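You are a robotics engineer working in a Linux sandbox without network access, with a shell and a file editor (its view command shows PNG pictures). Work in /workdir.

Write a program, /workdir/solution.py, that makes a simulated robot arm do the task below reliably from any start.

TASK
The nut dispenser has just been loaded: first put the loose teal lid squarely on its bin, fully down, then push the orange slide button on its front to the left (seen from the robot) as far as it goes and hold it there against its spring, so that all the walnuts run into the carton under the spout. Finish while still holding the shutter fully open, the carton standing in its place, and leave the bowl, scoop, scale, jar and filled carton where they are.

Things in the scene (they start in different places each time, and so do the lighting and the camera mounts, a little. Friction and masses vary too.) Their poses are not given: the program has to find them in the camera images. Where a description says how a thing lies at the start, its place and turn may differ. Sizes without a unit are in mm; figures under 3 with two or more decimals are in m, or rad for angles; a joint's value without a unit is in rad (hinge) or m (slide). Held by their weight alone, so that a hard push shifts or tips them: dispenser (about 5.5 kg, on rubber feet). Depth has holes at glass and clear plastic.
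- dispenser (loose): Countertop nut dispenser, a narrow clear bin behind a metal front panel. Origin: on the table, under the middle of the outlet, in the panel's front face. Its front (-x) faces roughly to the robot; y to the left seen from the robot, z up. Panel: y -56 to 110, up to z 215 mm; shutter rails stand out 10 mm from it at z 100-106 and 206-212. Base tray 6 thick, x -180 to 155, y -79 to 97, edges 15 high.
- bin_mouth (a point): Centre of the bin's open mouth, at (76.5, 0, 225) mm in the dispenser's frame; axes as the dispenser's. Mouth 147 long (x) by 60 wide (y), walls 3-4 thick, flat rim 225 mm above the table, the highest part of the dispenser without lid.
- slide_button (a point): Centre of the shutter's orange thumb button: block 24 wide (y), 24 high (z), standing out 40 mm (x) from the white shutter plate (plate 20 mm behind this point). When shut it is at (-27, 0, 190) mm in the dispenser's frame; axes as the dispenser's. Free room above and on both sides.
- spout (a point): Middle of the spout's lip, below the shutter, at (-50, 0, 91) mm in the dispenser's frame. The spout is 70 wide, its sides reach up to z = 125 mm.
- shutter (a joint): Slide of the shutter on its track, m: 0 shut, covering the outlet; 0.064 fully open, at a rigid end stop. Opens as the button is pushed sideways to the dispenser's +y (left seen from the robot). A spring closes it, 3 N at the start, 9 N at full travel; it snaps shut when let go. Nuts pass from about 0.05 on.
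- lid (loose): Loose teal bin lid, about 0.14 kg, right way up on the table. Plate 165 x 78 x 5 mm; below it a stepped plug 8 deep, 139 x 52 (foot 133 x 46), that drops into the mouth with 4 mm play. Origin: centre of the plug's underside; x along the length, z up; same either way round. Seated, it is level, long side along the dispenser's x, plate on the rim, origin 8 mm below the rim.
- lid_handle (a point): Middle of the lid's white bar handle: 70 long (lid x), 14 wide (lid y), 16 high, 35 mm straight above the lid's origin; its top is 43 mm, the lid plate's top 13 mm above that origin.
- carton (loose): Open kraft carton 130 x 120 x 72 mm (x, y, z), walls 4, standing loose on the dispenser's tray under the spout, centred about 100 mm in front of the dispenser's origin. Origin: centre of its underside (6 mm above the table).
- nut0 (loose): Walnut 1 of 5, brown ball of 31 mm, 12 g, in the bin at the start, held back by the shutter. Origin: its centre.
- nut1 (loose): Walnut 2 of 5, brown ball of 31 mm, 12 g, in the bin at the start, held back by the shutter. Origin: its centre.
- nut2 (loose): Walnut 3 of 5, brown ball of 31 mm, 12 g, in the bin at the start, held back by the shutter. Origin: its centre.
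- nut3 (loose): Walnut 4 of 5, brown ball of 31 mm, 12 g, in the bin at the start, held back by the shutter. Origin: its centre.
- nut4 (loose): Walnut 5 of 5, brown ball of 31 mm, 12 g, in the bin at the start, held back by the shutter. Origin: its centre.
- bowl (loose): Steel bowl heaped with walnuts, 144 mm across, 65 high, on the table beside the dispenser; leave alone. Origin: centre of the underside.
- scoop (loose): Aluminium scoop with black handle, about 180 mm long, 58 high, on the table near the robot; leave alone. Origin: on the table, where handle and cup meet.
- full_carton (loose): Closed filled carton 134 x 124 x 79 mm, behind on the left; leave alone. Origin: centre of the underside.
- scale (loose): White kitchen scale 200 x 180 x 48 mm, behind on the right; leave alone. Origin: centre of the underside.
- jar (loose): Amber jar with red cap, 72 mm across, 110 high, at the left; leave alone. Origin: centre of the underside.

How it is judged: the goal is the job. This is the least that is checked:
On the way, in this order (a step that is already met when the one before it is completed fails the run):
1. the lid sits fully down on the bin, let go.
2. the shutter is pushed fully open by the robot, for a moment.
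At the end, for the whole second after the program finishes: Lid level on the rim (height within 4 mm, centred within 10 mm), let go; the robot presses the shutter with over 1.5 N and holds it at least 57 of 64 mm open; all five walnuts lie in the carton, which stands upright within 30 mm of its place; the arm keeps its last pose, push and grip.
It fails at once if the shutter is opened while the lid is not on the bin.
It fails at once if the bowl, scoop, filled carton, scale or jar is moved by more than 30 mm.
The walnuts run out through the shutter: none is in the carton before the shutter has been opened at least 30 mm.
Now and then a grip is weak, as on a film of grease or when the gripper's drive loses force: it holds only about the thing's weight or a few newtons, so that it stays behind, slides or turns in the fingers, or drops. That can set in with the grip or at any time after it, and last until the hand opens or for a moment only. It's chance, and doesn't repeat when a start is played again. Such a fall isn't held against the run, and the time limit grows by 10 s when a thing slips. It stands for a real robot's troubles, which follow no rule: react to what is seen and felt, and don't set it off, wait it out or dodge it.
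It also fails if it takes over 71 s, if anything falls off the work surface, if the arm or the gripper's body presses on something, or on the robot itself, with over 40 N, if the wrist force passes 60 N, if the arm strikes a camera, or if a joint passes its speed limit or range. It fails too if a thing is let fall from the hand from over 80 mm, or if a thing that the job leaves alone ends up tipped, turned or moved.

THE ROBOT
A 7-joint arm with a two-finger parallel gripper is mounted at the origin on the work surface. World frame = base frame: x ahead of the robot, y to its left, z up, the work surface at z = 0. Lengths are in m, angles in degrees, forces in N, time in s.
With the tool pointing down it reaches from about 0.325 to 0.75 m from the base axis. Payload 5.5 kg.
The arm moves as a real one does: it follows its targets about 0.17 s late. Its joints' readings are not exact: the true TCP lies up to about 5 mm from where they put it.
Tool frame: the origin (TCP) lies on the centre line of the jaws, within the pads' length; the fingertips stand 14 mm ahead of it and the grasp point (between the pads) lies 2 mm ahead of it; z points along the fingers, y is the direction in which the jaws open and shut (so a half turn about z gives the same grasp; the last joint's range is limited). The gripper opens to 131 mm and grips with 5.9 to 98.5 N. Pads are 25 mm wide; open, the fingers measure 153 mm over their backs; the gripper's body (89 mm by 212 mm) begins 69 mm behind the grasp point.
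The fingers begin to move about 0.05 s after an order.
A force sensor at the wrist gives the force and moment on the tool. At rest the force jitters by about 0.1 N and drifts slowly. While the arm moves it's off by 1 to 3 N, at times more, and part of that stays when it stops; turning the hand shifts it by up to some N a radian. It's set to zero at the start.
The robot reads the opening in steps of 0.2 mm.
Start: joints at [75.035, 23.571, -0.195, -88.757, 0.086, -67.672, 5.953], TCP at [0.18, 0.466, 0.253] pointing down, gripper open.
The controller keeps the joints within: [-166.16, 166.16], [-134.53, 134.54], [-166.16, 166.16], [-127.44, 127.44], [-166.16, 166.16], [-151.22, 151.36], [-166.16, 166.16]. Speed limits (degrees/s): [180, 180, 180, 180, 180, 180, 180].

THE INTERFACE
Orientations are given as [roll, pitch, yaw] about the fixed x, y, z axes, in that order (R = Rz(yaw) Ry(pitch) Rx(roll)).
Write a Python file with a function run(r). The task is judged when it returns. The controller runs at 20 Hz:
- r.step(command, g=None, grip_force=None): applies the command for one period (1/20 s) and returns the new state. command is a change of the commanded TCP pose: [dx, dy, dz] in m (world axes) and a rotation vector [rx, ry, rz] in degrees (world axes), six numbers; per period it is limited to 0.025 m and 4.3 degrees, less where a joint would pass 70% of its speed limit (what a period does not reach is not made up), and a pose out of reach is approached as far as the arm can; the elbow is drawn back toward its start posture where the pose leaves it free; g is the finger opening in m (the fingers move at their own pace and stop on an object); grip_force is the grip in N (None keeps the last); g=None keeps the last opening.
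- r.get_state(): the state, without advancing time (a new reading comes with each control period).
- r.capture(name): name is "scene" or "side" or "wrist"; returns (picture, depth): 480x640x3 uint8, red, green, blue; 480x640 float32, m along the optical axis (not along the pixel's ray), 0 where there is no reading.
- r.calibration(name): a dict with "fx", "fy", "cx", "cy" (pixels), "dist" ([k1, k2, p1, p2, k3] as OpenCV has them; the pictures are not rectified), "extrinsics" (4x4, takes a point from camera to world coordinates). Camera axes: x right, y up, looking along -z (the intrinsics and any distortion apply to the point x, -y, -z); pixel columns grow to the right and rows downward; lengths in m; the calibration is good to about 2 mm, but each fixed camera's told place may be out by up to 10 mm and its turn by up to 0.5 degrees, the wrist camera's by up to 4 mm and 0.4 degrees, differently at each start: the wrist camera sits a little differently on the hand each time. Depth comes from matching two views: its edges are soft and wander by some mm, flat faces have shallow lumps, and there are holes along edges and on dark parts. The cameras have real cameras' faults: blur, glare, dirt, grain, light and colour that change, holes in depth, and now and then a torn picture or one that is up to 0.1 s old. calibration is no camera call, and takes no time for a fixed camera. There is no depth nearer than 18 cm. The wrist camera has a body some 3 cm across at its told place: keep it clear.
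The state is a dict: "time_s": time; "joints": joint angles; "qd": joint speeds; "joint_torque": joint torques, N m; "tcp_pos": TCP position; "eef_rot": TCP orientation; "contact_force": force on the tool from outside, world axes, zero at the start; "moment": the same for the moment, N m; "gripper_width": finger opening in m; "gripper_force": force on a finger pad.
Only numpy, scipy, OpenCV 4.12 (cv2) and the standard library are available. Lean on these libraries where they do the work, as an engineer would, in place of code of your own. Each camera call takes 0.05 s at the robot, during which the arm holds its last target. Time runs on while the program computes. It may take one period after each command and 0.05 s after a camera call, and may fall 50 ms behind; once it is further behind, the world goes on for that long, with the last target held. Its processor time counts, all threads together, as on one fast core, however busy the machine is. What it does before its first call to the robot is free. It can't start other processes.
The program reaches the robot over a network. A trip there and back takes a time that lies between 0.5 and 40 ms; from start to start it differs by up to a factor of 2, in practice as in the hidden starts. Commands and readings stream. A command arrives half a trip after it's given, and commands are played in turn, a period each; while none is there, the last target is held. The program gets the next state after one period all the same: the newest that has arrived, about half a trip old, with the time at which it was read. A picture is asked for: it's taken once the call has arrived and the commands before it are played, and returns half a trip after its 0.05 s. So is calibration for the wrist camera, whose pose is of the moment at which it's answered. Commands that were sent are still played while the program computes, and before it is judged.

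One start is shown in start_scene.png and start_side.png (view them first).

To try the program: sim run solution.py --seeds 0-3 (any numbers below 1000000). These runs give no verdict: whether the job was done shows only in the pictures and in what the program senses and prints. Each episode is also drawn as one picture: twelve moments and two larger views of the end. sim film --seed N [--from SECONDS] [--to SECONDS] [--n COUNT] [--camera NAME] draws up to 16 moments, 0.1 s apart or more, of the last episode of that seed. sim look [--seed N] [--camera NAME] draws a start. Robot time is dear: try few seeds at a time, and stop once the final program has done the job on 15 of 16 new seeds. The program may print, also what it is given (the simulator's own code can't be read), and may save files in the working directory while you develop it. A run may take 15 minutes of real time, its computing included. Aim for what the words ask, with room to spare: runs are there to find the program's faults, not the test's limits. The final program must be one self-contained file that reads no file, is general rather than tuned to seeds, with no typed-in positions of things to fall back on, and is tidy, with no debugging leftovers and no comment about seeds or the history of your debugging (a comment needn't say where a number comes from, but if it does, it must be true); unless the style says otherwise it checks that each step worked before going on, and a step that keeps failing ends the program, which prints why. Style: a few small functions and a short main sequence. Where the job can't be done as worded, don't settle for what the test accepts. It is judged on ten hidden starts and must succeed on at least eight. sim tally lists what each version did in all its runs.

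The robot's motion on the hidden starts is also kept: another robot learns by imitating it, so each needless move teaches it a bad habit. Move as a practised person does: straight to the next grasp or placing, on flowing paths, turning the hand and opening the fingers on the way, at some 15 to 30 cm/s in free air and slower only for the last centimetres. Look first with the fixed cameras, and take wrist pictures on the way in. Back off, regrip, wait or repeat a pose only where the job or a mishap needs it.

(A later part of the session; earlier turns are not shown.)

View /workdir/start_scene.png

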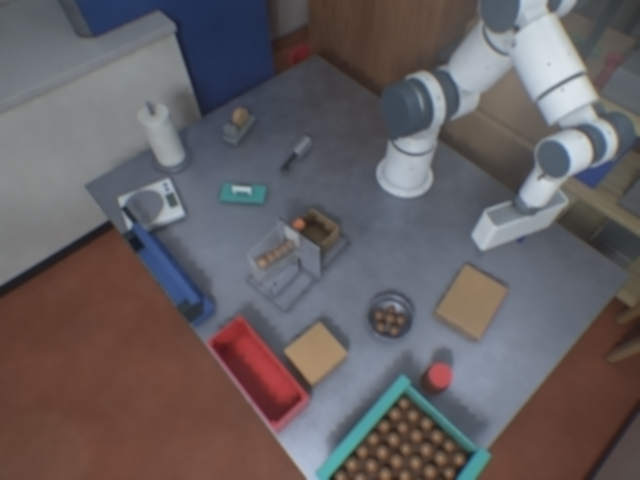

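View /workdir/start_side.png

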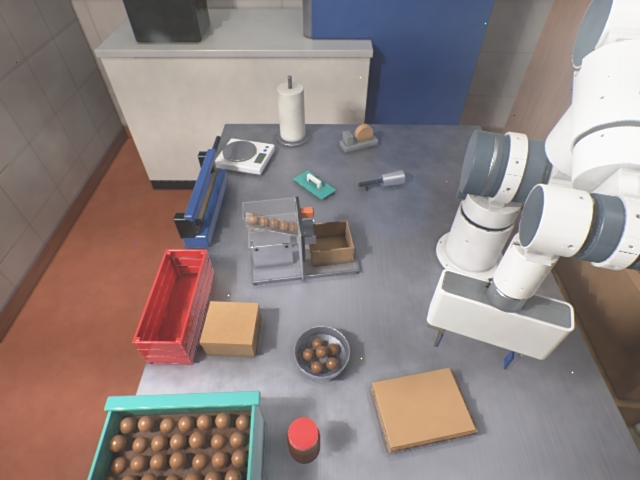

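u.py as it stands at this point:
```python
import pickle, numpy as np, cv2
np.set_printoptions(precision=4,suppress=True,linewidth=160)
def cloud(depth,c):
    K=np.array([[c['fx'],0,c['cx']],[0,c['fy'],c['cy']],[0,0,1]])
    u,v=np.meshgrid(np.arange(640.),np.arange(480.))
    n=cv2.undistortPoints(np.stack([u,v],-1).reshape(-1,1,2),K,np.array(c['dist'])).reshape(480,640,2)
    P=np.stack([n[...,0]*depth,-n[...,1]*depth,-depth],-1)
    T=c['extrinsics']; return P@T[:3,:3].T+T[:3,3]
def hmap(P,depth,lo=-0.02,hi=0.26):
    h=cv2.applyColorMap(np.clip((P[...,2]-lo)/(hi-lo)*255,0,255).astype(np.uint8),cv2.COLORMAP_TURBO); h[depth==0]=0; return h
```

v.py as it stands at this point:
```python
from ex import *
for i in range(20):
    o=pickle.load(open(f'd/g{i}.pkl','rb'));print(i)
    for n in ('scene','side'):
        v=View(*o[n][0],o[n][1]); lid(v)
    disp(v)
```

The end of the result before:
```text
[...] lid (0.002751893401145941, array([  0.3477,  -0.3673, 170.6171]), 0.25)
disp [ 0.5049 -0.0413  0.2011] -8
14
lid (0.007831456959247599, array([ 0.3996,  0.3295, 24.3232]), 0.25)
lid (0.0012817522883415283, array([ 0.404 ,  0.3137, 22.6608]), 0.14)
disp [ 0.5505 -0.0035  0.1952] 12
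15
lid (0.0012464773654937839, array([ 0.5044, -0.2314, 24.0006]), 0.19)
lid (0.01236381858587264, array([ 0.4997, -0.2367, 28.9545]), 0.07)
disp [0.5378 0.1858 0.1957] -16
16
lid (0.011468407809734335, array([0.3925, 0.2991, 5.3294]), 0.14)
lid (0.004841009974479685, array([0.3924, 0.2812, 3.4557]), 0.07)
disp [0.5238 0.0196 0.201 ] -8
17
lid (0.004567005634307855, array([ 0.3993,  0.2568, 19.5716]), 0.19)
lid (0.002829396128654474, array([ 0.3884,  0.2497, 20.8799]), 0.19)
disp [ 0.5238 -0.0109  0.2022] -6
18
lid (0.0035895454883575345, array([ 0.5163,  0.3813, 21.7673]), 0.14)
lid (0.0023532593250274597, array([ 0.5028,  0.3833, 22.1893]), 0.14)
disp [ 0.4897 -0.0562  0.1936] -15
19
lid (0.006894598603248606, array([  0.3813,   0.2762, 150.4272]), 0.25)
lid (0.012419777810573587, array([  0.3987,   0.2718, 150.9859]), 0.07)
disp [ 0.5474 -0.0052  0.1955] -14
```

```bash
cd /workdir; sim run ex.py --seeds 4,8,16; ls d/e*
cat > v.py <<'E'
from u import *
import glob
A=[];B=[]
for f in sorted(glob.glob('d/e_*')):
    o=pickle.load(open(f,'rb'))
    A.append(np.vstack([o[k][0][0][:400,:,::-1] for k in ('lid','w0','w1','w2','w3')]))
    B.append(np.vstack([hmap(cloud(o[k][0][1],o[k][1]),o[k][0][1],hi=.3)[:400] for k in ('lid','w0','w3')]))
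cv2.imwrite('a.png',np.hstack(A));cv2.imwrite('b.png',np.hstack(B))
E
python3 v.py
```

View /workdir/a.png

View /workdir/b.png

```text
seed 4: ran (11.85 s, 0.12 s of it while the program computed)
  peaks (forces smoothed over 0.04 s; joint_speed as a share of its limit): {'wrist_N': 41.9, 'joint_speed': 0.23}
  printed:
    lid (0.003281765580177301, array([ 0.4266,  0.333 , 27.2838]), 0.1)
    lid (0.001065910756587976, array([ 0.4322,  0.3366, 26.8921]), 0.14)
    disp [0.4964 0.0112 0.1886] -16
    at [ 0.4266  0.333   0.13   27.2838] [-0.0006  0.0005  0.0015] [-179.9737    0.0647   27.2363] [-0.591   3.1622  0.0688] [ 47.6317  38.3413  -6.4206 -87.3814   4.9337 -54.6086  12.4855]
    lid (0.004436398744583139, array([ 0.4383,  0.333 , 26.3797]), 0.07)
    at [ 0.4383  0.333   0.036  26.3797] [0.0007 0.0008 0.0043] [-179.9493   -0.1796   26.3566] [-0.8052  3.2369  0.1799] [ 44.9588  46.1713  -3.5933 -89.988    3.7458 -43.7714  13.4137]
    0.06 0.0; 0.0572 0.0; 0.0489 0.0; 0.0382 0.0; 0.0269 0.0; 0.0152 0.0; 0.0139 40.0; 0.0139 40.0; 0.0139 40.0; 0.0139 40.0; 0.0139 40.0; 0.0139 40.0; 0.0139 40.0; 0.0139 40.0; 0.0139 40.0; 0.0139 40.0; at [ 0.4383  0.333   0.3    26.3797] [-0.0007 -0.0007  0.001 ] [179.9662   0.1283  26.329 ] [-0.3871  2.6799 -1.3129] [ 41.6516  27.5544   1.6884 -73.9548  -0.7916 -78.6347  16.9773]
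    at [  0.5901   0.0946   0.3    -16.    ] [0.0006 0.0011 0.0024] [-179.9422   -0.0363  -15.9644] [ 0.4836  5.2511 -1.5959] [ 14.6343  35.0152  -0.8029 -61.7127   0.4962 -83.2147  29.883 ]
    at [  0.5928   0.0678   0.285  -16.    ] [-0.0001  0.0003  0.0026] [-179.984    -0.0088  -15.902 ] [ 0.6841  5.5236 -1.4982] [ 10.7969  34.3542   1.5015 -64.9391  -0.8483 -80.7015  28.0754]
    at [  0.5948  -0.0212   0.285  -16.    ] [0.0001 0.0014 0.0024] [-179.9662   -0.0157  -15.9231] [ 0.9218  5.4242 -1.3061] [  1.5523  33.7145   2.9231 -65.8616  -1.6181 -80.4358  20.1757]
    at [  0.5322  -0.1072   0.3    -16.    ] [0.0001 0.0004 0.002 ] [179.9546   0.0324 -15.9897] [ 0.7186  5.3974 -1.6897] [ -6.0208  26.9594   0.3888 -74.9098  -0.2199 -78.1715  10.3606]
seed 8: ran (16.82 s, 0.13 s of it while the program computed)
  peaks (forces smoothed over 0.04 s; joint_speed as a share of its limit): {'wrist_N': 39.63, 'joint_speed': 0.25}
  printed:
    lid (0.005750446617603308, array([  0.4239,  -0.3926, 152.3882]), 0.14)
    lid (0.008652306199073798, array([  0.4045,  -0.4033, 155.5179]), 0.19)
    disp [0.4644 0.1631 0.2049] 9
    at [  0.4239  -0.3926   0.13   -27.6118] [-0.0003  0.0001  0.0009] [-179.9734    0.1673  -27.6329] [-0.8618  9.2901  0.1271] [-33.759   42.526   -6.6494 -79.453    5.2604 -58.4913 -13.8047]
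    lid (0.002937965989112848, array([  0.405 ,  -0.3892, 155.8012]), 0.07)
    at [  0.405   -0.3892   0.036  -24.1988] [ 0.0011 -0.001   0.0046] [179.9454  -0.2095 -24.168 ] [-1.3288  9.1701  0.1196] [-36.2967  47.2042  -3.6242 -87.5687   3.7526 -45.1291 -17.232 ]
    0.06 0.0; 0.0572 0.0; 0.0489 0.0; 0.0382 0.0; 0.0269 0.0; 0.0152 2.4; 0.0139 40.0; 0.0139 40.0; 0.0139 40.0; 0.0139 40.0; 0.0139 40.0; 0.0139 40.0; 0.0139 40.0; 0.0139 40.0; 0.0139 40.0; 0.0139 40.0; at [  0.405   -0.3892   0.3    -24.1988] [-0.0007  0.0003  0.001 ] [-179.9637    0.1274  -24.2426] [-1.4186  8.9863 -1.6028] [-39.9594  28.8932   2.388  -71.7165  -1.1677 -79.5459 -13.4111]
    at [0.5484 0.061  0.3    9.    ] [ 0.0004 -0.0011  0.0027] [179.8001  -0.0432   8.9539] [-2.2931  5.0516 -1.2361] [  3.2236  24.431   13.2151 -77.8793  -5.7488 -78.3001   7.5055]
    at [0.5543 0.0872 0.285  9.    ] [ 0.     -0.001   0.0027] [179.9229  -0.0168   8.8826] [-2.6697  5.6749 -1.6346] [  7.0478  26.5649  11.3736 -77.0492  -5.2763 -76.8862   9.5645]
    at [0.5672 0.1753 0.285  9.    ] [ 0.0001 -0.0002  0.0025] [-179.9319   -0.0403    8.956 ] [-2.3489  5.4274 -1.4486] [ 14.6018  30.5932  13.0425 -70.3437  -6.649  -79.7243  18.1075]
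    at [0.5155 0.2684 0.3    9.    ] [ 0.0005 -0.0003  0.0014] [-179.9959    0.0644    8.9801] [-2.7296  5.8602 -1.6842] [ 25.1184  28.7699  12.5956 -71.0847  -6.0691 -80.8368  28.1961]
seed 16: ran (11.7 s, 0.12 s of it while the program computed)
  peaks (forces smoothed over 0.04 s; joint_speed as a share of its limit): {'wrist_N': 46.91, 'joint_speed': 0.25}
  printed:
    lid (0.011468407809734335, array([0.3925, 0.2991, 5.3294]), 0.14)
    lid (0.004841009974479685, array([0.3924, 0.2812, 3.4557]), 0.07)
    disp [0.5238 0.0196 0.201 ] -8
    at [0.3925 0.2991 0.13   5.3294] [0.0002 0.0009 0.0017] [-179.9797    0.0008    5.2551] [-3.6483  2.2708 -0.1565] [ 51.4748  35.6448 -12.0733 -94.3175   9.0478 -50.9822  30.6357]
    lid (0.0020693325996398865, array([0.3847, 0.2823, 4.3649]), 0.1)
    at [0.3847 0.2823 0.036  4.3649] [0.0006 0.0014 0.0042] [-179.7937   -0.141     4.3352] [-3.7141  2.3747 -0.0346] [  48.3666   41.9182   -8.5278 -101.8153    9.6639  -36.7359   29.9176]
    0.06 0.0; 0.0562 0.0; 0.0471 0.0; 0.0364 0.0; 0.0249 0.0; 0.0139 27.8; 0.0139 40.0; 0.0139 40.0; 0.0139 40.0; 0.0139 40.0; 0.0139 40.0; 0.0139 40.0; 0.0139 40.0; 0.0139 40.0; 0.0139 40.0; 0.0139 40.0; at [0.3847 0.2823 0.3    4.3649] [-0.0007 -0.0008  0.0011] [179.9189   0.1121   4.3055] [-3.861   2.1224 -1.6347] [ 46.6488  20.3725  -5.6763 -85.763    2.0545 -74.1044  36.4522]
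    at [ 0.6049  0.1153  0.3    -8.    ] [0.0001 0.0009 0.0022] [-179.9801   -0.0079   -7.8782] [-3.9975  2.6802 -1.6075] [ 14.4916  36.6605   2.5742 -58.3578  -1.5276 -84.9958  24.5681]
    at [ 0.6113  0.0891  0.285  -8.    ] [-0.0003  0.0003  0.0017] [179.9866   0.0714  -7.9169] [-4.0328  2.835  -1.4997] [ 10.8657  36.5938   4.6202 -60.7568  -2.7591 -82.818   22.8435]
    at [ 0.6257  0.0012  0.285  -8.    ] [-0.0001  0.0016  0.0029] [-179.9615   -0.0664   -7.9101] [-4.1963  3.0374 -1.6011] [  1.7753  37.0663   6.6245 -59.486   -3.9922 -83.5734  15.4223]
    at [ 0.5757 -0.0927  0.3    -8.    ] [0.0001 0.0006 0.0017] [179.9671   0.0891  -7.9763] [-3.9389  2.9936 -1.7292] [ -6.3885  31.3046   4.4019 -67.4172  -2.3359 -81.4521   5.7018]
seed 4 drawn, picture: /workdir/pics/film_25_4.png
seed 8 drawn, picture: /workdir/pics/film_25_8.png
seed 16 drawn, picture: /workdir/pics/film_25_16.png
3 run
d/e_-389.pkl
d/e_282.pkl
d/e_333.pkl
```

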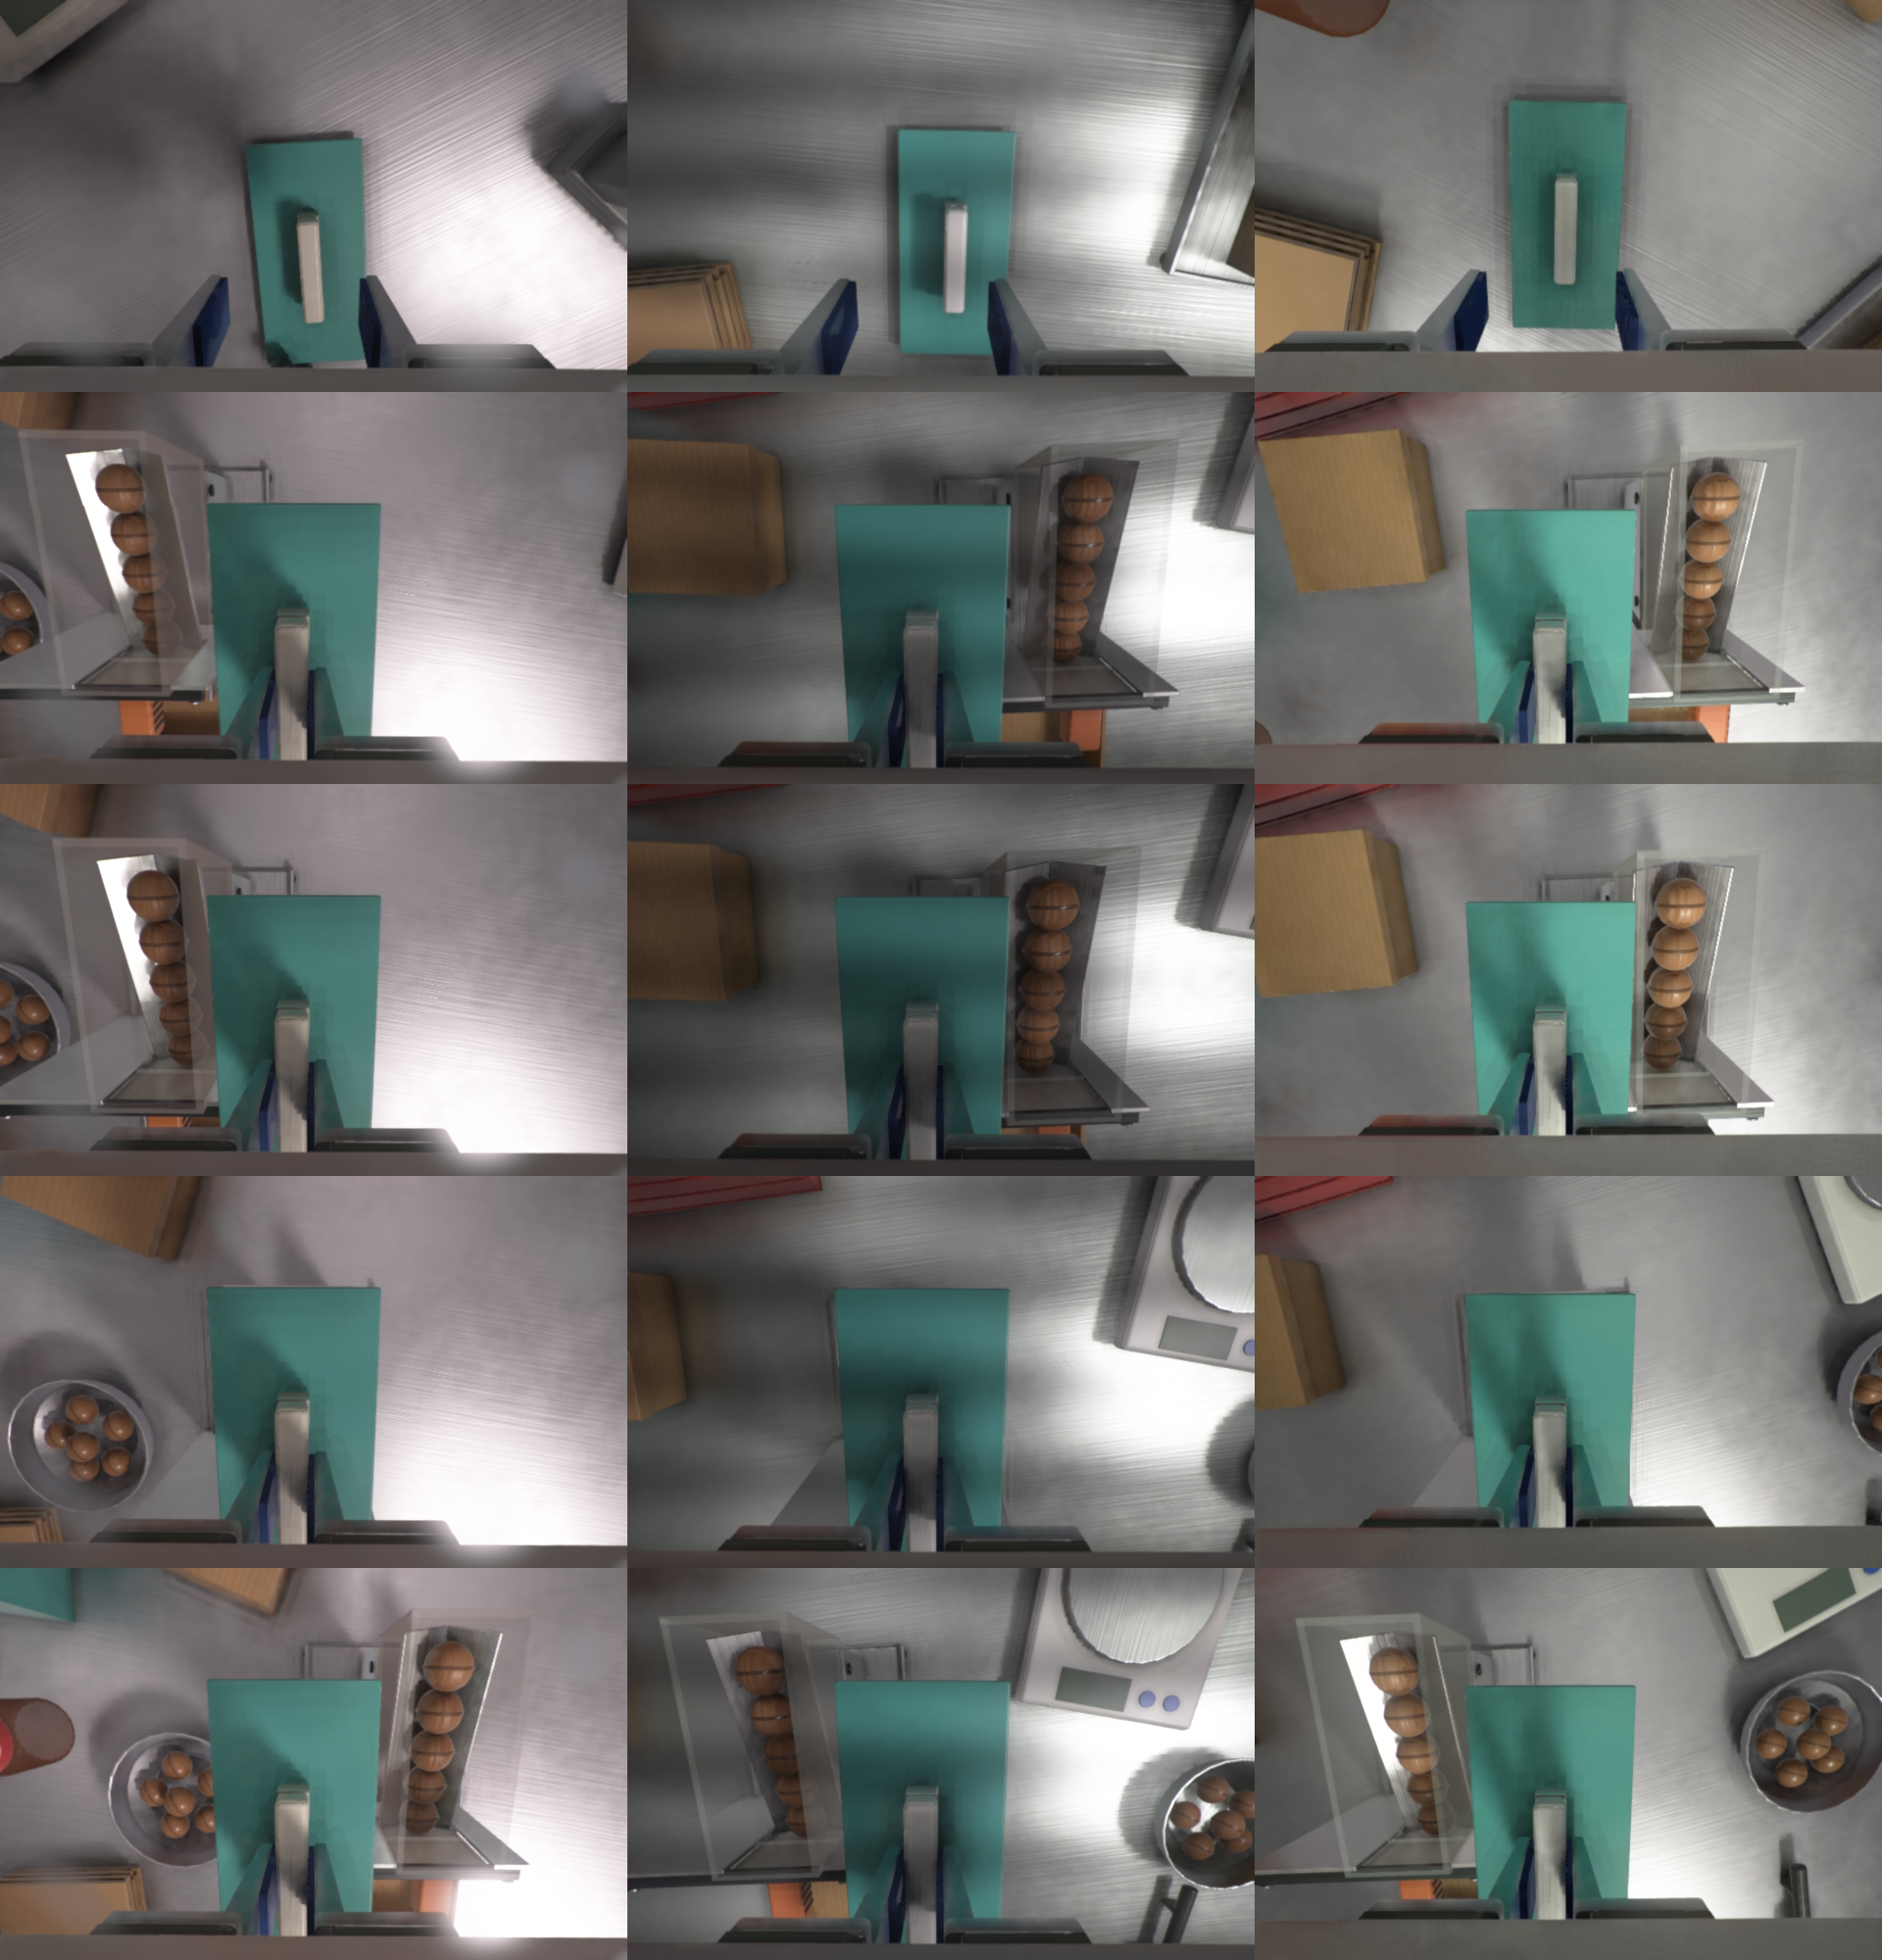

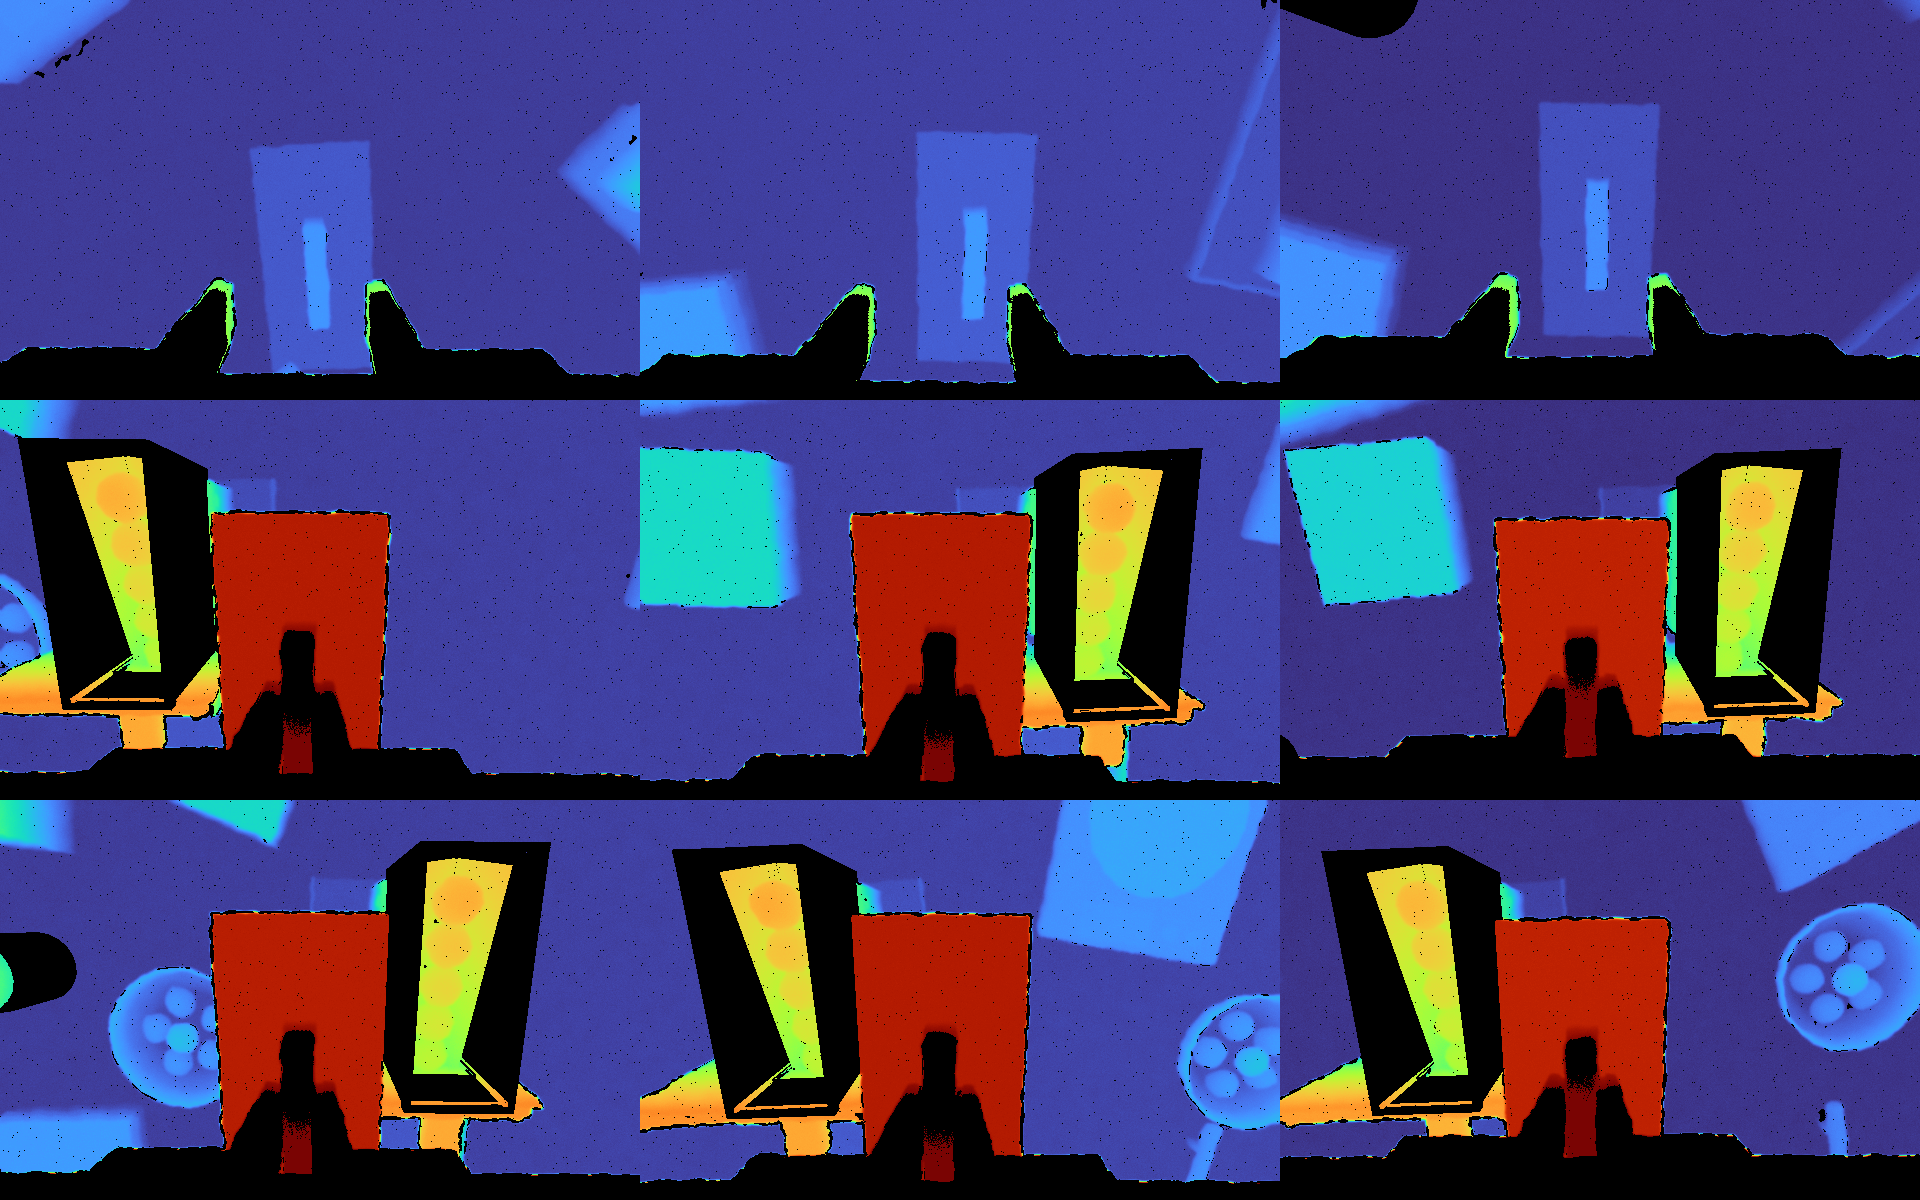

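```bash
cd /workdir; cat > v.py <<'E'
from u import *
import glob
for f in sorted(glob.glob('d/e_*')):
    o=pickle.load(open(f,'rb')); L=o['log']; F=np.array([s['contact_force'] for c,s in L]); k=np.argmax(np.linalg.norm(F,axis=1))
    print(f)
    for c,s in L[k-16:k+16]: print(round(s['time_s'],2),c,s['tcp_pos']-c[:3],s['contact_force'].round(1),s['moment'].round(2),round(s['gripper_width'],4))
    for key in ('lid','grasp','w0'):
        (im,d),c,s=o[key]; P=cloud(d,c); z=P[...,2]; hsv=cv2.cvtColor(im,cv2.COLOR_RGB2HSV); t=(cv2.inRange(hsv,(72,70,30),(98,255,255))>0)&(d>0)
        m=(d>0)&(abs(z)<.008); print(key,s['tcp_pos'],'table',np.linalg.lstsq(np.c_[P[m][:,:2]-s['tcp_pos'][:2],np.ones(m.sum())],z[m])[0],'plate',np.percentile(z[t],[20,50,80]))
E
python3 v.py
```

```text
d/e_-389.pkl
7.09 [  0.405   -0.3892   0.036  -24.1988] [ 0.0013 -0.0012  0.0051] [-1.4  9.1 -0. ] [-0.01 -0.02 -0.06] 0.06
7.14 [  0.405   -0.3892   0.036  -24.1988] [ 0.0011 -0.001   0.0046] [-1.3  9.2  0.1] [-0.03 -0.01 -0.05] 0.06
7.19 [  0.405   -0.3892   0.036  -24.1988] [ 0.0009 -0.0008  0.0041] [-1.4  9.1 -0.2] [-0.02  0.01 -0.05] 0.06
7.24 [  0.405   -0.3892   0.036  -24.1988] [ 0.0007 -0.0006  0.0037] [-1.4  8.8 -0.3] [-0.    0.01 -0.06] 0.0572
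7.29 [  0.405   -0.3892   0.036  -24.1988] [ 0.0005 -0.0005  0.0033] [-1.1  9.  -0.4] [-0.04 -0.02 -0.05] 0.0489
7.34 [  0.405   -0.3892   0.036  -24.1988] [ 0.0003 -0.0004  0.003 ] [-1.1  8.9 -0.4] [-0.02 -0.02 -0.06] 0.0382
7.39 [  0.405   -0.3892   0.036  -24.1988] [ 0.0001 -0.0003  0.0027] [-1.4  8.8 -0.3] [-0.01 -0.   -0.07] 0.0269
7.44 [  0.405   -0.3892   0.036  -24.1988] [-0.0001 -0.0003  0.0024] [-2.1  8.7  1.7] [-0.62  0.29 -0.06] 0.0152
7.49 [  0.405   -0.3892   0.036  -24.1988] [-0.0001 -0.0003  0.0023] [-1. 10.  5.] [ 0.28 -0.17 -0.05] 0.0139
7.54 [  0.405   -0.3892   0.036  -24.1988] [-0.0001 -0.0003  0.0023] [-1.4 10.6  9.8] [ 0.43  0.01 -0.06] 0.0139
7.59 [  0.405   -0.3892   0.036  -24.1988] [-0.0001 -0.0003  0.0023] [-1.5 11.8 14.5] [ 0.72 -0.02 -0.08] 0.0139
7.64 [  0.405   -0.3892   0.036  -24.1988] [-0.0001 -0.0003  0.0023] [-1.8 12.8 18.7] [ 0.94  0.03 -0.05] 0.0139
7.69 [  0.405   -0.3892   0.036  -24.1988] [-0.0001 -0.0003  0.0022] [-2.  13.8 23.3] [ 1.19  0.04 -0.07] 0.0139
7.74 [  0.405   -0.3892   0.036  -24.1988] [-0.0001 -0.0003  0.0022] [-2.2 14.8 27.8] [ 1.41  0.08 -0.09] 0.0139
7.79 [  0.405   -0.3892   0.036  -24.1988] [-0.0001 -0.0003  0.0022] [-2.4 16.  31.9] [ 1.66  0.12 -0.08] 0.0139
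7.84 [  0.405   -0.3892   0.036  -24.1988] [-0.0001 -0.0003  0.0022] [-2.7 17.  36. ] [ 1.87  0.14 -0.08] 0.0139
7.89 [  0.405   -0.3892   0.036  -24.1988] [-0.0001 -0.0003  0.0022] [-2.8 17.7 39.8] [ 2.09  0.18 -0.07] 0.0139
7.94 [  0.405   -0.3892   0.036  -24.1988] [-0.0001 -0.0003  0.0022] [-2.7 17.4 38.7] [ 1.98  0.14 -0.09] 0.0139
8.07 [  0.405   -0.3892   0.037  -24.1988] [-0.0001 -0.0003  0.0013] [-2.3 17.2 37.3] [ 1.89  0.09 -0.1 ] 0.0139
8.12 [  0.405   -0.3892   0.0398 -24.1988] [-0.0001 -0.0003 -0.0016] [-2.5 16.8 36.6] [ 1.82  0.09 -0.1 ] 0.0139
8.18 [  0.405   -0.3892   0.0446 -24.1988] [-0.0001 -0.0003 -0.0063] [-2.3 15.3 30.3] [ 1.49  0.06 -0.1 ] 0.0139
8.22 [  0.405   -0.3892   0.0511 -24.1988] [-0.0001 -0.0003 -0.0128] [-1.7 11.1 12.5] [ 0.55 -0.04 -0.08] 0.0139
8.28 [  0.405   -0.3892   0.0594 -24.1988] [-0.0005  0.0002 -0.0207] [-0.7  8.8 -2.8] [-0.07 -0.07 -0.06] 0.0139
8.32 [  0.405   -0.3892   0.0692 -24.1988] [-0.0019  0.0016 -0.0278] [-1.3  9.5 -3.5] [ 0.03  0.04 -0.07] 0.0139
8.38 [  0.405   -0.3892   0.0805 -24.1988] [-0.0028  0.0023 -0.0335] [-0.3  8.4 -3.9] [-0.15 -0.22 -0.08] 0.0139
8.43 [  0.405   -0.3892   0.093  -24.1988] [-0.0041  0.0032 -0.0385] [-2.2 10.4 -4.2] [ 0.01  0.05 -0.05] 0.0139
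8.47 [  0.405   -0.3892   0.1067 -24.1988] [-0.0043  0.0031 -0.0424] [-1.1  9.8 -4.2] [-0.04 -0.02 -0.06] 0.0139
8.53 [  0.405   -0.3892   0.1212 -24.1988] [-0.0037  0.0024 -0.0458] [-1.9  9.2 -3.3] [-0.1  -0.08 -0.05] 0.0139
8.57 [  0.405   -0.3892   0.1364 -24.1988] [-0.0033  0.0022 -0.0491] [-1.4  8.7 -3.4] [-0.09 -0.09 -0.04] 0.0139
8.62 [  0.405   -0.3892   0.1521 -24.1988] [-0.0031  0.0021 -0.0518] [-1.6  9.7 -1.7] [-0.06 -0.08 -0.07] 0.0139
8.68 [  0.405   -0.3892   0.168  -24.1988] [-0.003   0.002  -0.0537] [-0.7  9.6 -2.6] [-0.03 -0.02 -0.09] 0.0139
8.72 [  0.405   -0.3892   0.1839 -24.1988] [-0.0029  0.0018 -0.0549] [-1.3  9.7 -2.3] [-0.03 -0.01 -0.07] 0.0139
lid [ 0.4231 -0.3921  0.1299] table [-0.0051 -0.0002 -0.0011] plate [0.0112 0.0119 0.0125]
grasp [ 0.4048 -0.3895  0.0382] table [-0.0032 -0.0007 -0.0006] plate [0.0118 0.0124 0.013 ]
w0 [0.5486 0.0601 0.3026] table [-0.002  -0.0016  0.0003] plate [0.2761 0.2767 0.2773]
d/e_282.pkl
3.02 [0.3847 0.2823 0.036  4.3649] [0.0012 0.0013 0.0047] [-3.6  2.1 -0. ] [ 0.08  0.17 -0.12] 0.06
3.08 [0.3847 0.2823 0.036  4.3649] [0.0006 0.0014 0.0042] [-3.7  2.4 -0. ] [ 0.07  0.16 -0.15] 0.06
3.12 [0.3847 0.2823 0.036  4.3649] [0.0001 0.0014 0.0038] [-4.   2.5  0.2] [ 0.09  0.17 -0.12] 0.06
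3.17 [0.3847 0.2823 0.036  4.3649] [0.     0.0011 0.0035] [-3.9  2.   0.1] [ 0.05  0.16 -0.12] 0.0562
3.23 [0.3847 0.2823 0.036  4.3649] [0.0001 0.0008 0.0032] [-3.9  2.1  0. ] [ 0.07  0.14 -0.13] 0.0471
3.27 [0.3847 0.2823 0.036  4.3649] [0.     0.0005 0.0029] [-3.8  2.2  0.2] [ 0.06  0.15 -0.12] 0.0364
3.33 [0.3847 0.2823 0.036  4.3649] [-0.0001  0.0003  0.0027] [-3.9  2.2  0. ] [ 0.06  0.17 -0.12] 0.0249
3.38 [0.3847 0.2823 0.036  4.3649] [-0.0002  0.      0.0024] [-3.9 -1.1  1. ] [ 0.27  0.29 -0.16] 0.0139
3.42 [0.3847 0.2823 0.036  4.3649] [-0.0002  0.0001  0.0024] [-4.9  2.6  5.5] [ 0.23  0.44 -0.11] 0.0139
3.48 [0.3847 0.2823 0.036  4.3649] [-0.0002  0.0001  0.0023] [-6.2  3.  11.7] [ 0.3   0.7  -0.11] 0.0139
3.52 [0.3847 0.2823 0.036  4.3649] [-0.0002  0.0001  0.0023] [-7.3  3.2 17.4] [ 0.4   0.96 -0.12] 0.0139
3.58 [0.3847 0.2823 0.036  4.3649] [-0.0002  0.0001  0.0023] [-8.1  3.3 22.4] [ 0.44  1.22 -0.14] 0.0139
3.62 [0.3847 0.2823 0.036  4.3649] [-0.0002  0.0001  0.0023] [-9.4  3.4 27.5] [ 0.5   1.45 -0.14] 0.0139
3.67 [0.3847 0.2823 0.036  4.3649] [-0.0002  0.0001  0.0023] [-10.3   3.7  32.6] [ 0.57  1.67 -0.14] 0.0139
3.73 [0.3847 0.2823 0.036  4.3649] [-0.0002  0.0001  0.0023] [-11.4   3.9  37.2] [ 0.62  1.89 -0.13] 0.0139
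3.77 [0.3847 0.2823 0.036  4.3649] [-0.0002  0.0001  0.0023] [-12.2   4.   42.3] [ 0.68  2.11 -0.15] 0.0139
3.83 [0.3847 0.2823 0.036  4.3649] [-0.0002  0.0001  0.0023] [-13.3   4.1  46.7] [ 0.71  2.31 -0.15] 0.0139
3.88 [0.3847 0.2823 0.036  4.3649] [-0.0002  0.0001  0.0023] [-12.9   4.1  46.1] [ 0.71  2.27 -0.17] 0.0139
4.0 [0.3847 0.2823 0.037  4.3649] [-0.0001  0.0001  0.0013] [-13.    3.9  45.3] [ 0.68  2.28 -0.17] 0.0139
4.05 [0.3847 0.2823 0.0398 4.3649] [-0.0001  0.0001 -0.0016] [-12.5   3.9  43.1] [ 0.66  2.14 -0.16] 0.0139
4.1 [0.3847 0.2823 0.0446 4.3649] [-0.0001  0.0001 -0.0063] [-10.6   3.7  32.5] [ 0.63  1.69 -0.14] 0.0139
4.15 [0.3847 0.2823 0.0511 4.3649] [-0.0001  0.0001 -0.0128] [-4.5  3.1  4.3] [ 0.42  0.31 -0.13] 0.0139
4.2 [0.3847 0.2823 0.0594 4.3649] [-0.001  -0.0008 -0.0201] [-3.5  2.  -3.7] [ 0.1   0.12 -0.11] 0.0139
4.25 [0.3847 0.2823 0.0692 4.3649] [-0.0022 -0.0019 -0.0262] [-4.2  2.3 -2.5] [ 0.06  0.12 -0.12] 0.0139
4.3 [0.3847 0.2823 0.0805 4.3649] [-0.0036 -0.0027 -0.0318] [-3.8  2.2 -2.6] [ 0.13  0.11 -0.14] 0.0139
4.35 [0.3847 0.2823 0.093  4.3649] [-0.0047 -0.0035 -0.0366] [-4.6  1.6 -2.9] [-0.07  0.27 -0.13] 0.0139
4.4 [0.3847 0.2823 0.1067 4.3649] [-0.0044 -0.0028 -0.0408] [-4.3  1.8 -2.5] [ 0.07  0.11 -0.14] 0.0139
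4.45 [0.3847 0.2823 0.1212 4.3649] [-0.0042 -0.0019 -0.0447] [-3.9  2.  -2.1] [ 0.11  0.14 -0.13] 0.0139
4.5 [0.3847 0.2823 0.1364 4.3649] [-0.0042 -0.0014 -0.0479] [-4.2  2.  -2.2] [ 0.13  0.16 -0.14] 0.0139
4.55 [0.3847 0.2823 0.1521 4.3649] [-0.0039 -0.0014 -0.0504] [-3.   2.3 -1.6] [ 0.06  0.13 -0.13] 0.0139
4.6 [0.3847 0.2823 0.168  4.3649] [-0.0036 -0.0015 -0.0522] [-3.5  0.6 -2.8] [ 0.05  0.14 -0.11] 0.0139
4.65 [0.3847 0.2823 0.1839 4.3649] [-0.0034 -0.0013 -0.0533] [-4.6  1.9 -2.4] [ 0.07  0.14 -0.13] 0.0139
lid [0.3929 0.3    0.1311] table [-0.0035 -0.0064  0.001 ] plate [0.0132 0.0139 0.0145]
grasp [0.3846 0.2824 0.0383] table [-0.0032 -0.0034  0.0011] plate [0.0133 0.0139 0.0145]
w0 [0.6055 0.1161 0.302 ] table [-0.0023 -0.0025  0.0014] plate [0.277  0.2776 0.2782]
d/e_333.pkl
3.18 [ 0.4383  0.333   0.036  26.3797] [0.0005 0.0007 0.0039] [-0.4  3.   0.2] [ 0.05  0.01 -0.03] 0.06
3.23 [ 0.4383  0.333   0.036  26.3797] [0.0004 0.0006 0.0036] [-0.5  2.9 -0.1] [ 0.08  0.01 -0.02] 0.0572
3.28 [ 0.4383  0.333   0.036  26.3797] [0.0003 0.0004 0.0033] [-0.4  2.8  0.1] [ 0.08  0.02 -0.01] 0.0489
3.33 [ 0.4383  0.333   0.036  26.3797] [0.0002 0.0002 0.003 ] [-0.3  2.8  0.2] [ 0.05 -0.   -0.01] 0.0382
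3.38 [ 0.4383  0.333   0.036  26.3797] [0.0001 0.0001 0.0028] [-0.2  3.1  0.2] [ 0.07  0.02 -0.01] 0.0269
3.43 [ 0.4383  0.333   0.036  26.3797] [-0.     -0.      0.0025] [-0.2  2.7 -0.1] [ 0.08  0.01 -0.01] 0.0152
3.48 [ 0.4383  0.333   0.036  26.3797] [-0.     -0.0001  0.0024] [-1.1  3.3  3.6] [ 0.11  0.11 -0.03] 0.0139
3.53 [ 0.4383  0.333   0.036  26.3797] [-0.     -0.0001  0.0024] [-2.3  3.2  8.5] [ 0.07  0.39 -0.01] 0.0139
3.58 [ 0.4383  0.333   0.036  26.3797] [-0.     -0.      0.0024] [-3.1  3.3 12.5] [ 0.12  0.59 -0.03] 0.0139
3.63 [ 0.4383  0.333   0.036  26.3797] [-0.     -0.      0.0024] [-3.9  3.  16.1] [ 0.14  0.78 -0.04] 0.0139
3.68 [ 0.4383  0.333   0.036  26.3797] [-0.     -0.      0.0024] [-4.8  3.3 20. ] [ 0.13  1.   -0.03] 0.0139
3.73 [ 0.4383  0.333   0.036  26.3797] [-0.     -0.      0.0024] [-5.8  3.1 23.9] [ 0.15  1.19 -0.03] 0.0139
3.78 [ 0.4383  0.333   0.036  26.3797] [-0.     -0.0001  0.0024] [-6.6  3.2 27.3] [ 0.18  1.39 -0.04] 0.0139
3.83 [ 0.4383  0.333   0.036  26.3797] [-0.     -0.      0.0024] [-7.5  3.4 31.1] [ 0.16  1.57 -0.03] 0.0139
3.88 [ 0.4383  0.333   0.036  26.3797] [-0.     -0.0001  0.0024] [-8.6  3.2 34.5] [ 0.18  1.76 -0.05] 0.0139
3.93 [ 0.4383  0.333   0.036  26.3797] [-0.     -0.      0.0024] [-9.   3.  38.1] [ 0.17  1.96 -0.06] 0.0139
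4.07 [ 0.4383  0.333   0.037  26.3797] [-0.     -0.0001  0.0014] [-9.6  3.1 39.8] [ 0.19  2.02 -0.03] 0.0139
4.12 [ 0.4383  0.333   0.0398 26.3797] [-0.     -0.0001 -0.0015] [-9.   3.3 38.2] [ 0.21  1.89 -0.06] 0.0139
4.17 [ 0.4383  0.333   0.0446 26.3797] [-0.     -0.     -0.0062] [-7.5  2.9 32. ] [ 0.17  1.56 -0.08] 0.0139
4.22 [ 0.4383  0.333   0.0511 26.3797] [-0.     -0.     -0.0127] [-3.2  2.9 13.2] [ 0.13  0.59 -0.02] 0.0139
4.27 [ 0.4383  0.333   0.0594 26.3797] [-0.0006 -0.0004 -0.0206] [-0.2  3.2 -3.5] [ 0.12 -0.03 -0.01] 0.0139
4.32 [ 0.4383  0.333   0.0692 26.3797] [-0.0021 -0.0016 -0.0277] [-0.8  2.1 -4.2] [ 0.03  0.05 -0.02] 0.0139
4.37 [ 0.4383  0.333   0.0805 26.3797] [-0.003  -0.0025 -0.0333] [-0.2  3.5 -3.2] [ 0.14 -0.05 -0.02] 0.0139
4.42 [ 0.4383  0.333   0.093  26.3797] [-0.0041 -0.0038 -0.0383] [-1.6  1.8 -2.6] [-0.01  0.13 -0.05] 0.0139
4.47 [ 0.4383  0.333   0.1067 26.3797] [-0.0038 -0.0038 -0.0422] [-0.9  2.9 -2.8] [ 0.06  0.   -0.03] 0.0139
4.52 [ 0.4383  0.333   0.1212 26.3797] [-0.0031 -0.0032 -0.0457] [-0.4  3.5 -2.2] [ 0.11 -0.04 -0.02] 0.0139
4.57 [ 0.4383  0.333   0.1364 26.3797] [-0.0029 -0.003  -0.049 ] [-0.6  4.2 -2.8] [ 0.1  -0.01 -0.02] 0.0139
4.62 [ 0.4383  0.333   0.1521 26.3797] [-0.0029 -0.0029 -0.0517] [-0.4  3.3 -2.7] [ 0.08  0.   -0.02] 0.0139
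4.67 [ 0.4383  0.333   0.168  26.3797] [-0.0027 -0.0027 -0.0537] [ 0.   3.3 -2.5] [ 0.08 -0.01 -0.03] 0.0139
4.72 [ 0.4383  0.333   0.1839 26.3797] [-0.0026 -0.0026 -0.0549] [-0.1  2.5 -2.6] [ 0.07  0.   -0.02] 0.0139
4.77 [ 0.4383  0.333   0.1996 26.3797] [-0.0024 -0.0024 -0.0552] [ 0.2  1.9 -0.9] [ 0.07 -0.01 -0.03] 0.0139
4.82 [ 0.4383  0.333   0.2148 26.3797] [-0.0022 -0.0023 -0.0548] [-0.1  2.5 -0.3] [ 0.08 -0.   -0.02] 0.0139
lid [0.4265 0.3338 0.1311] table [-0.0135 -0.0055 -0.0035] plate [0.0072 0.0078 0.0085]
grasp [0.4383 0.333  0.0383] table [-0.0108 -0.0021 -0.0036] plate [0.0074 0.008  0.0086]
w0 [0.5912 0.0956 0.302 ] table [-0.0019  0.0008 -0.0052] plate [0.271  0.2716 0.2722]
```

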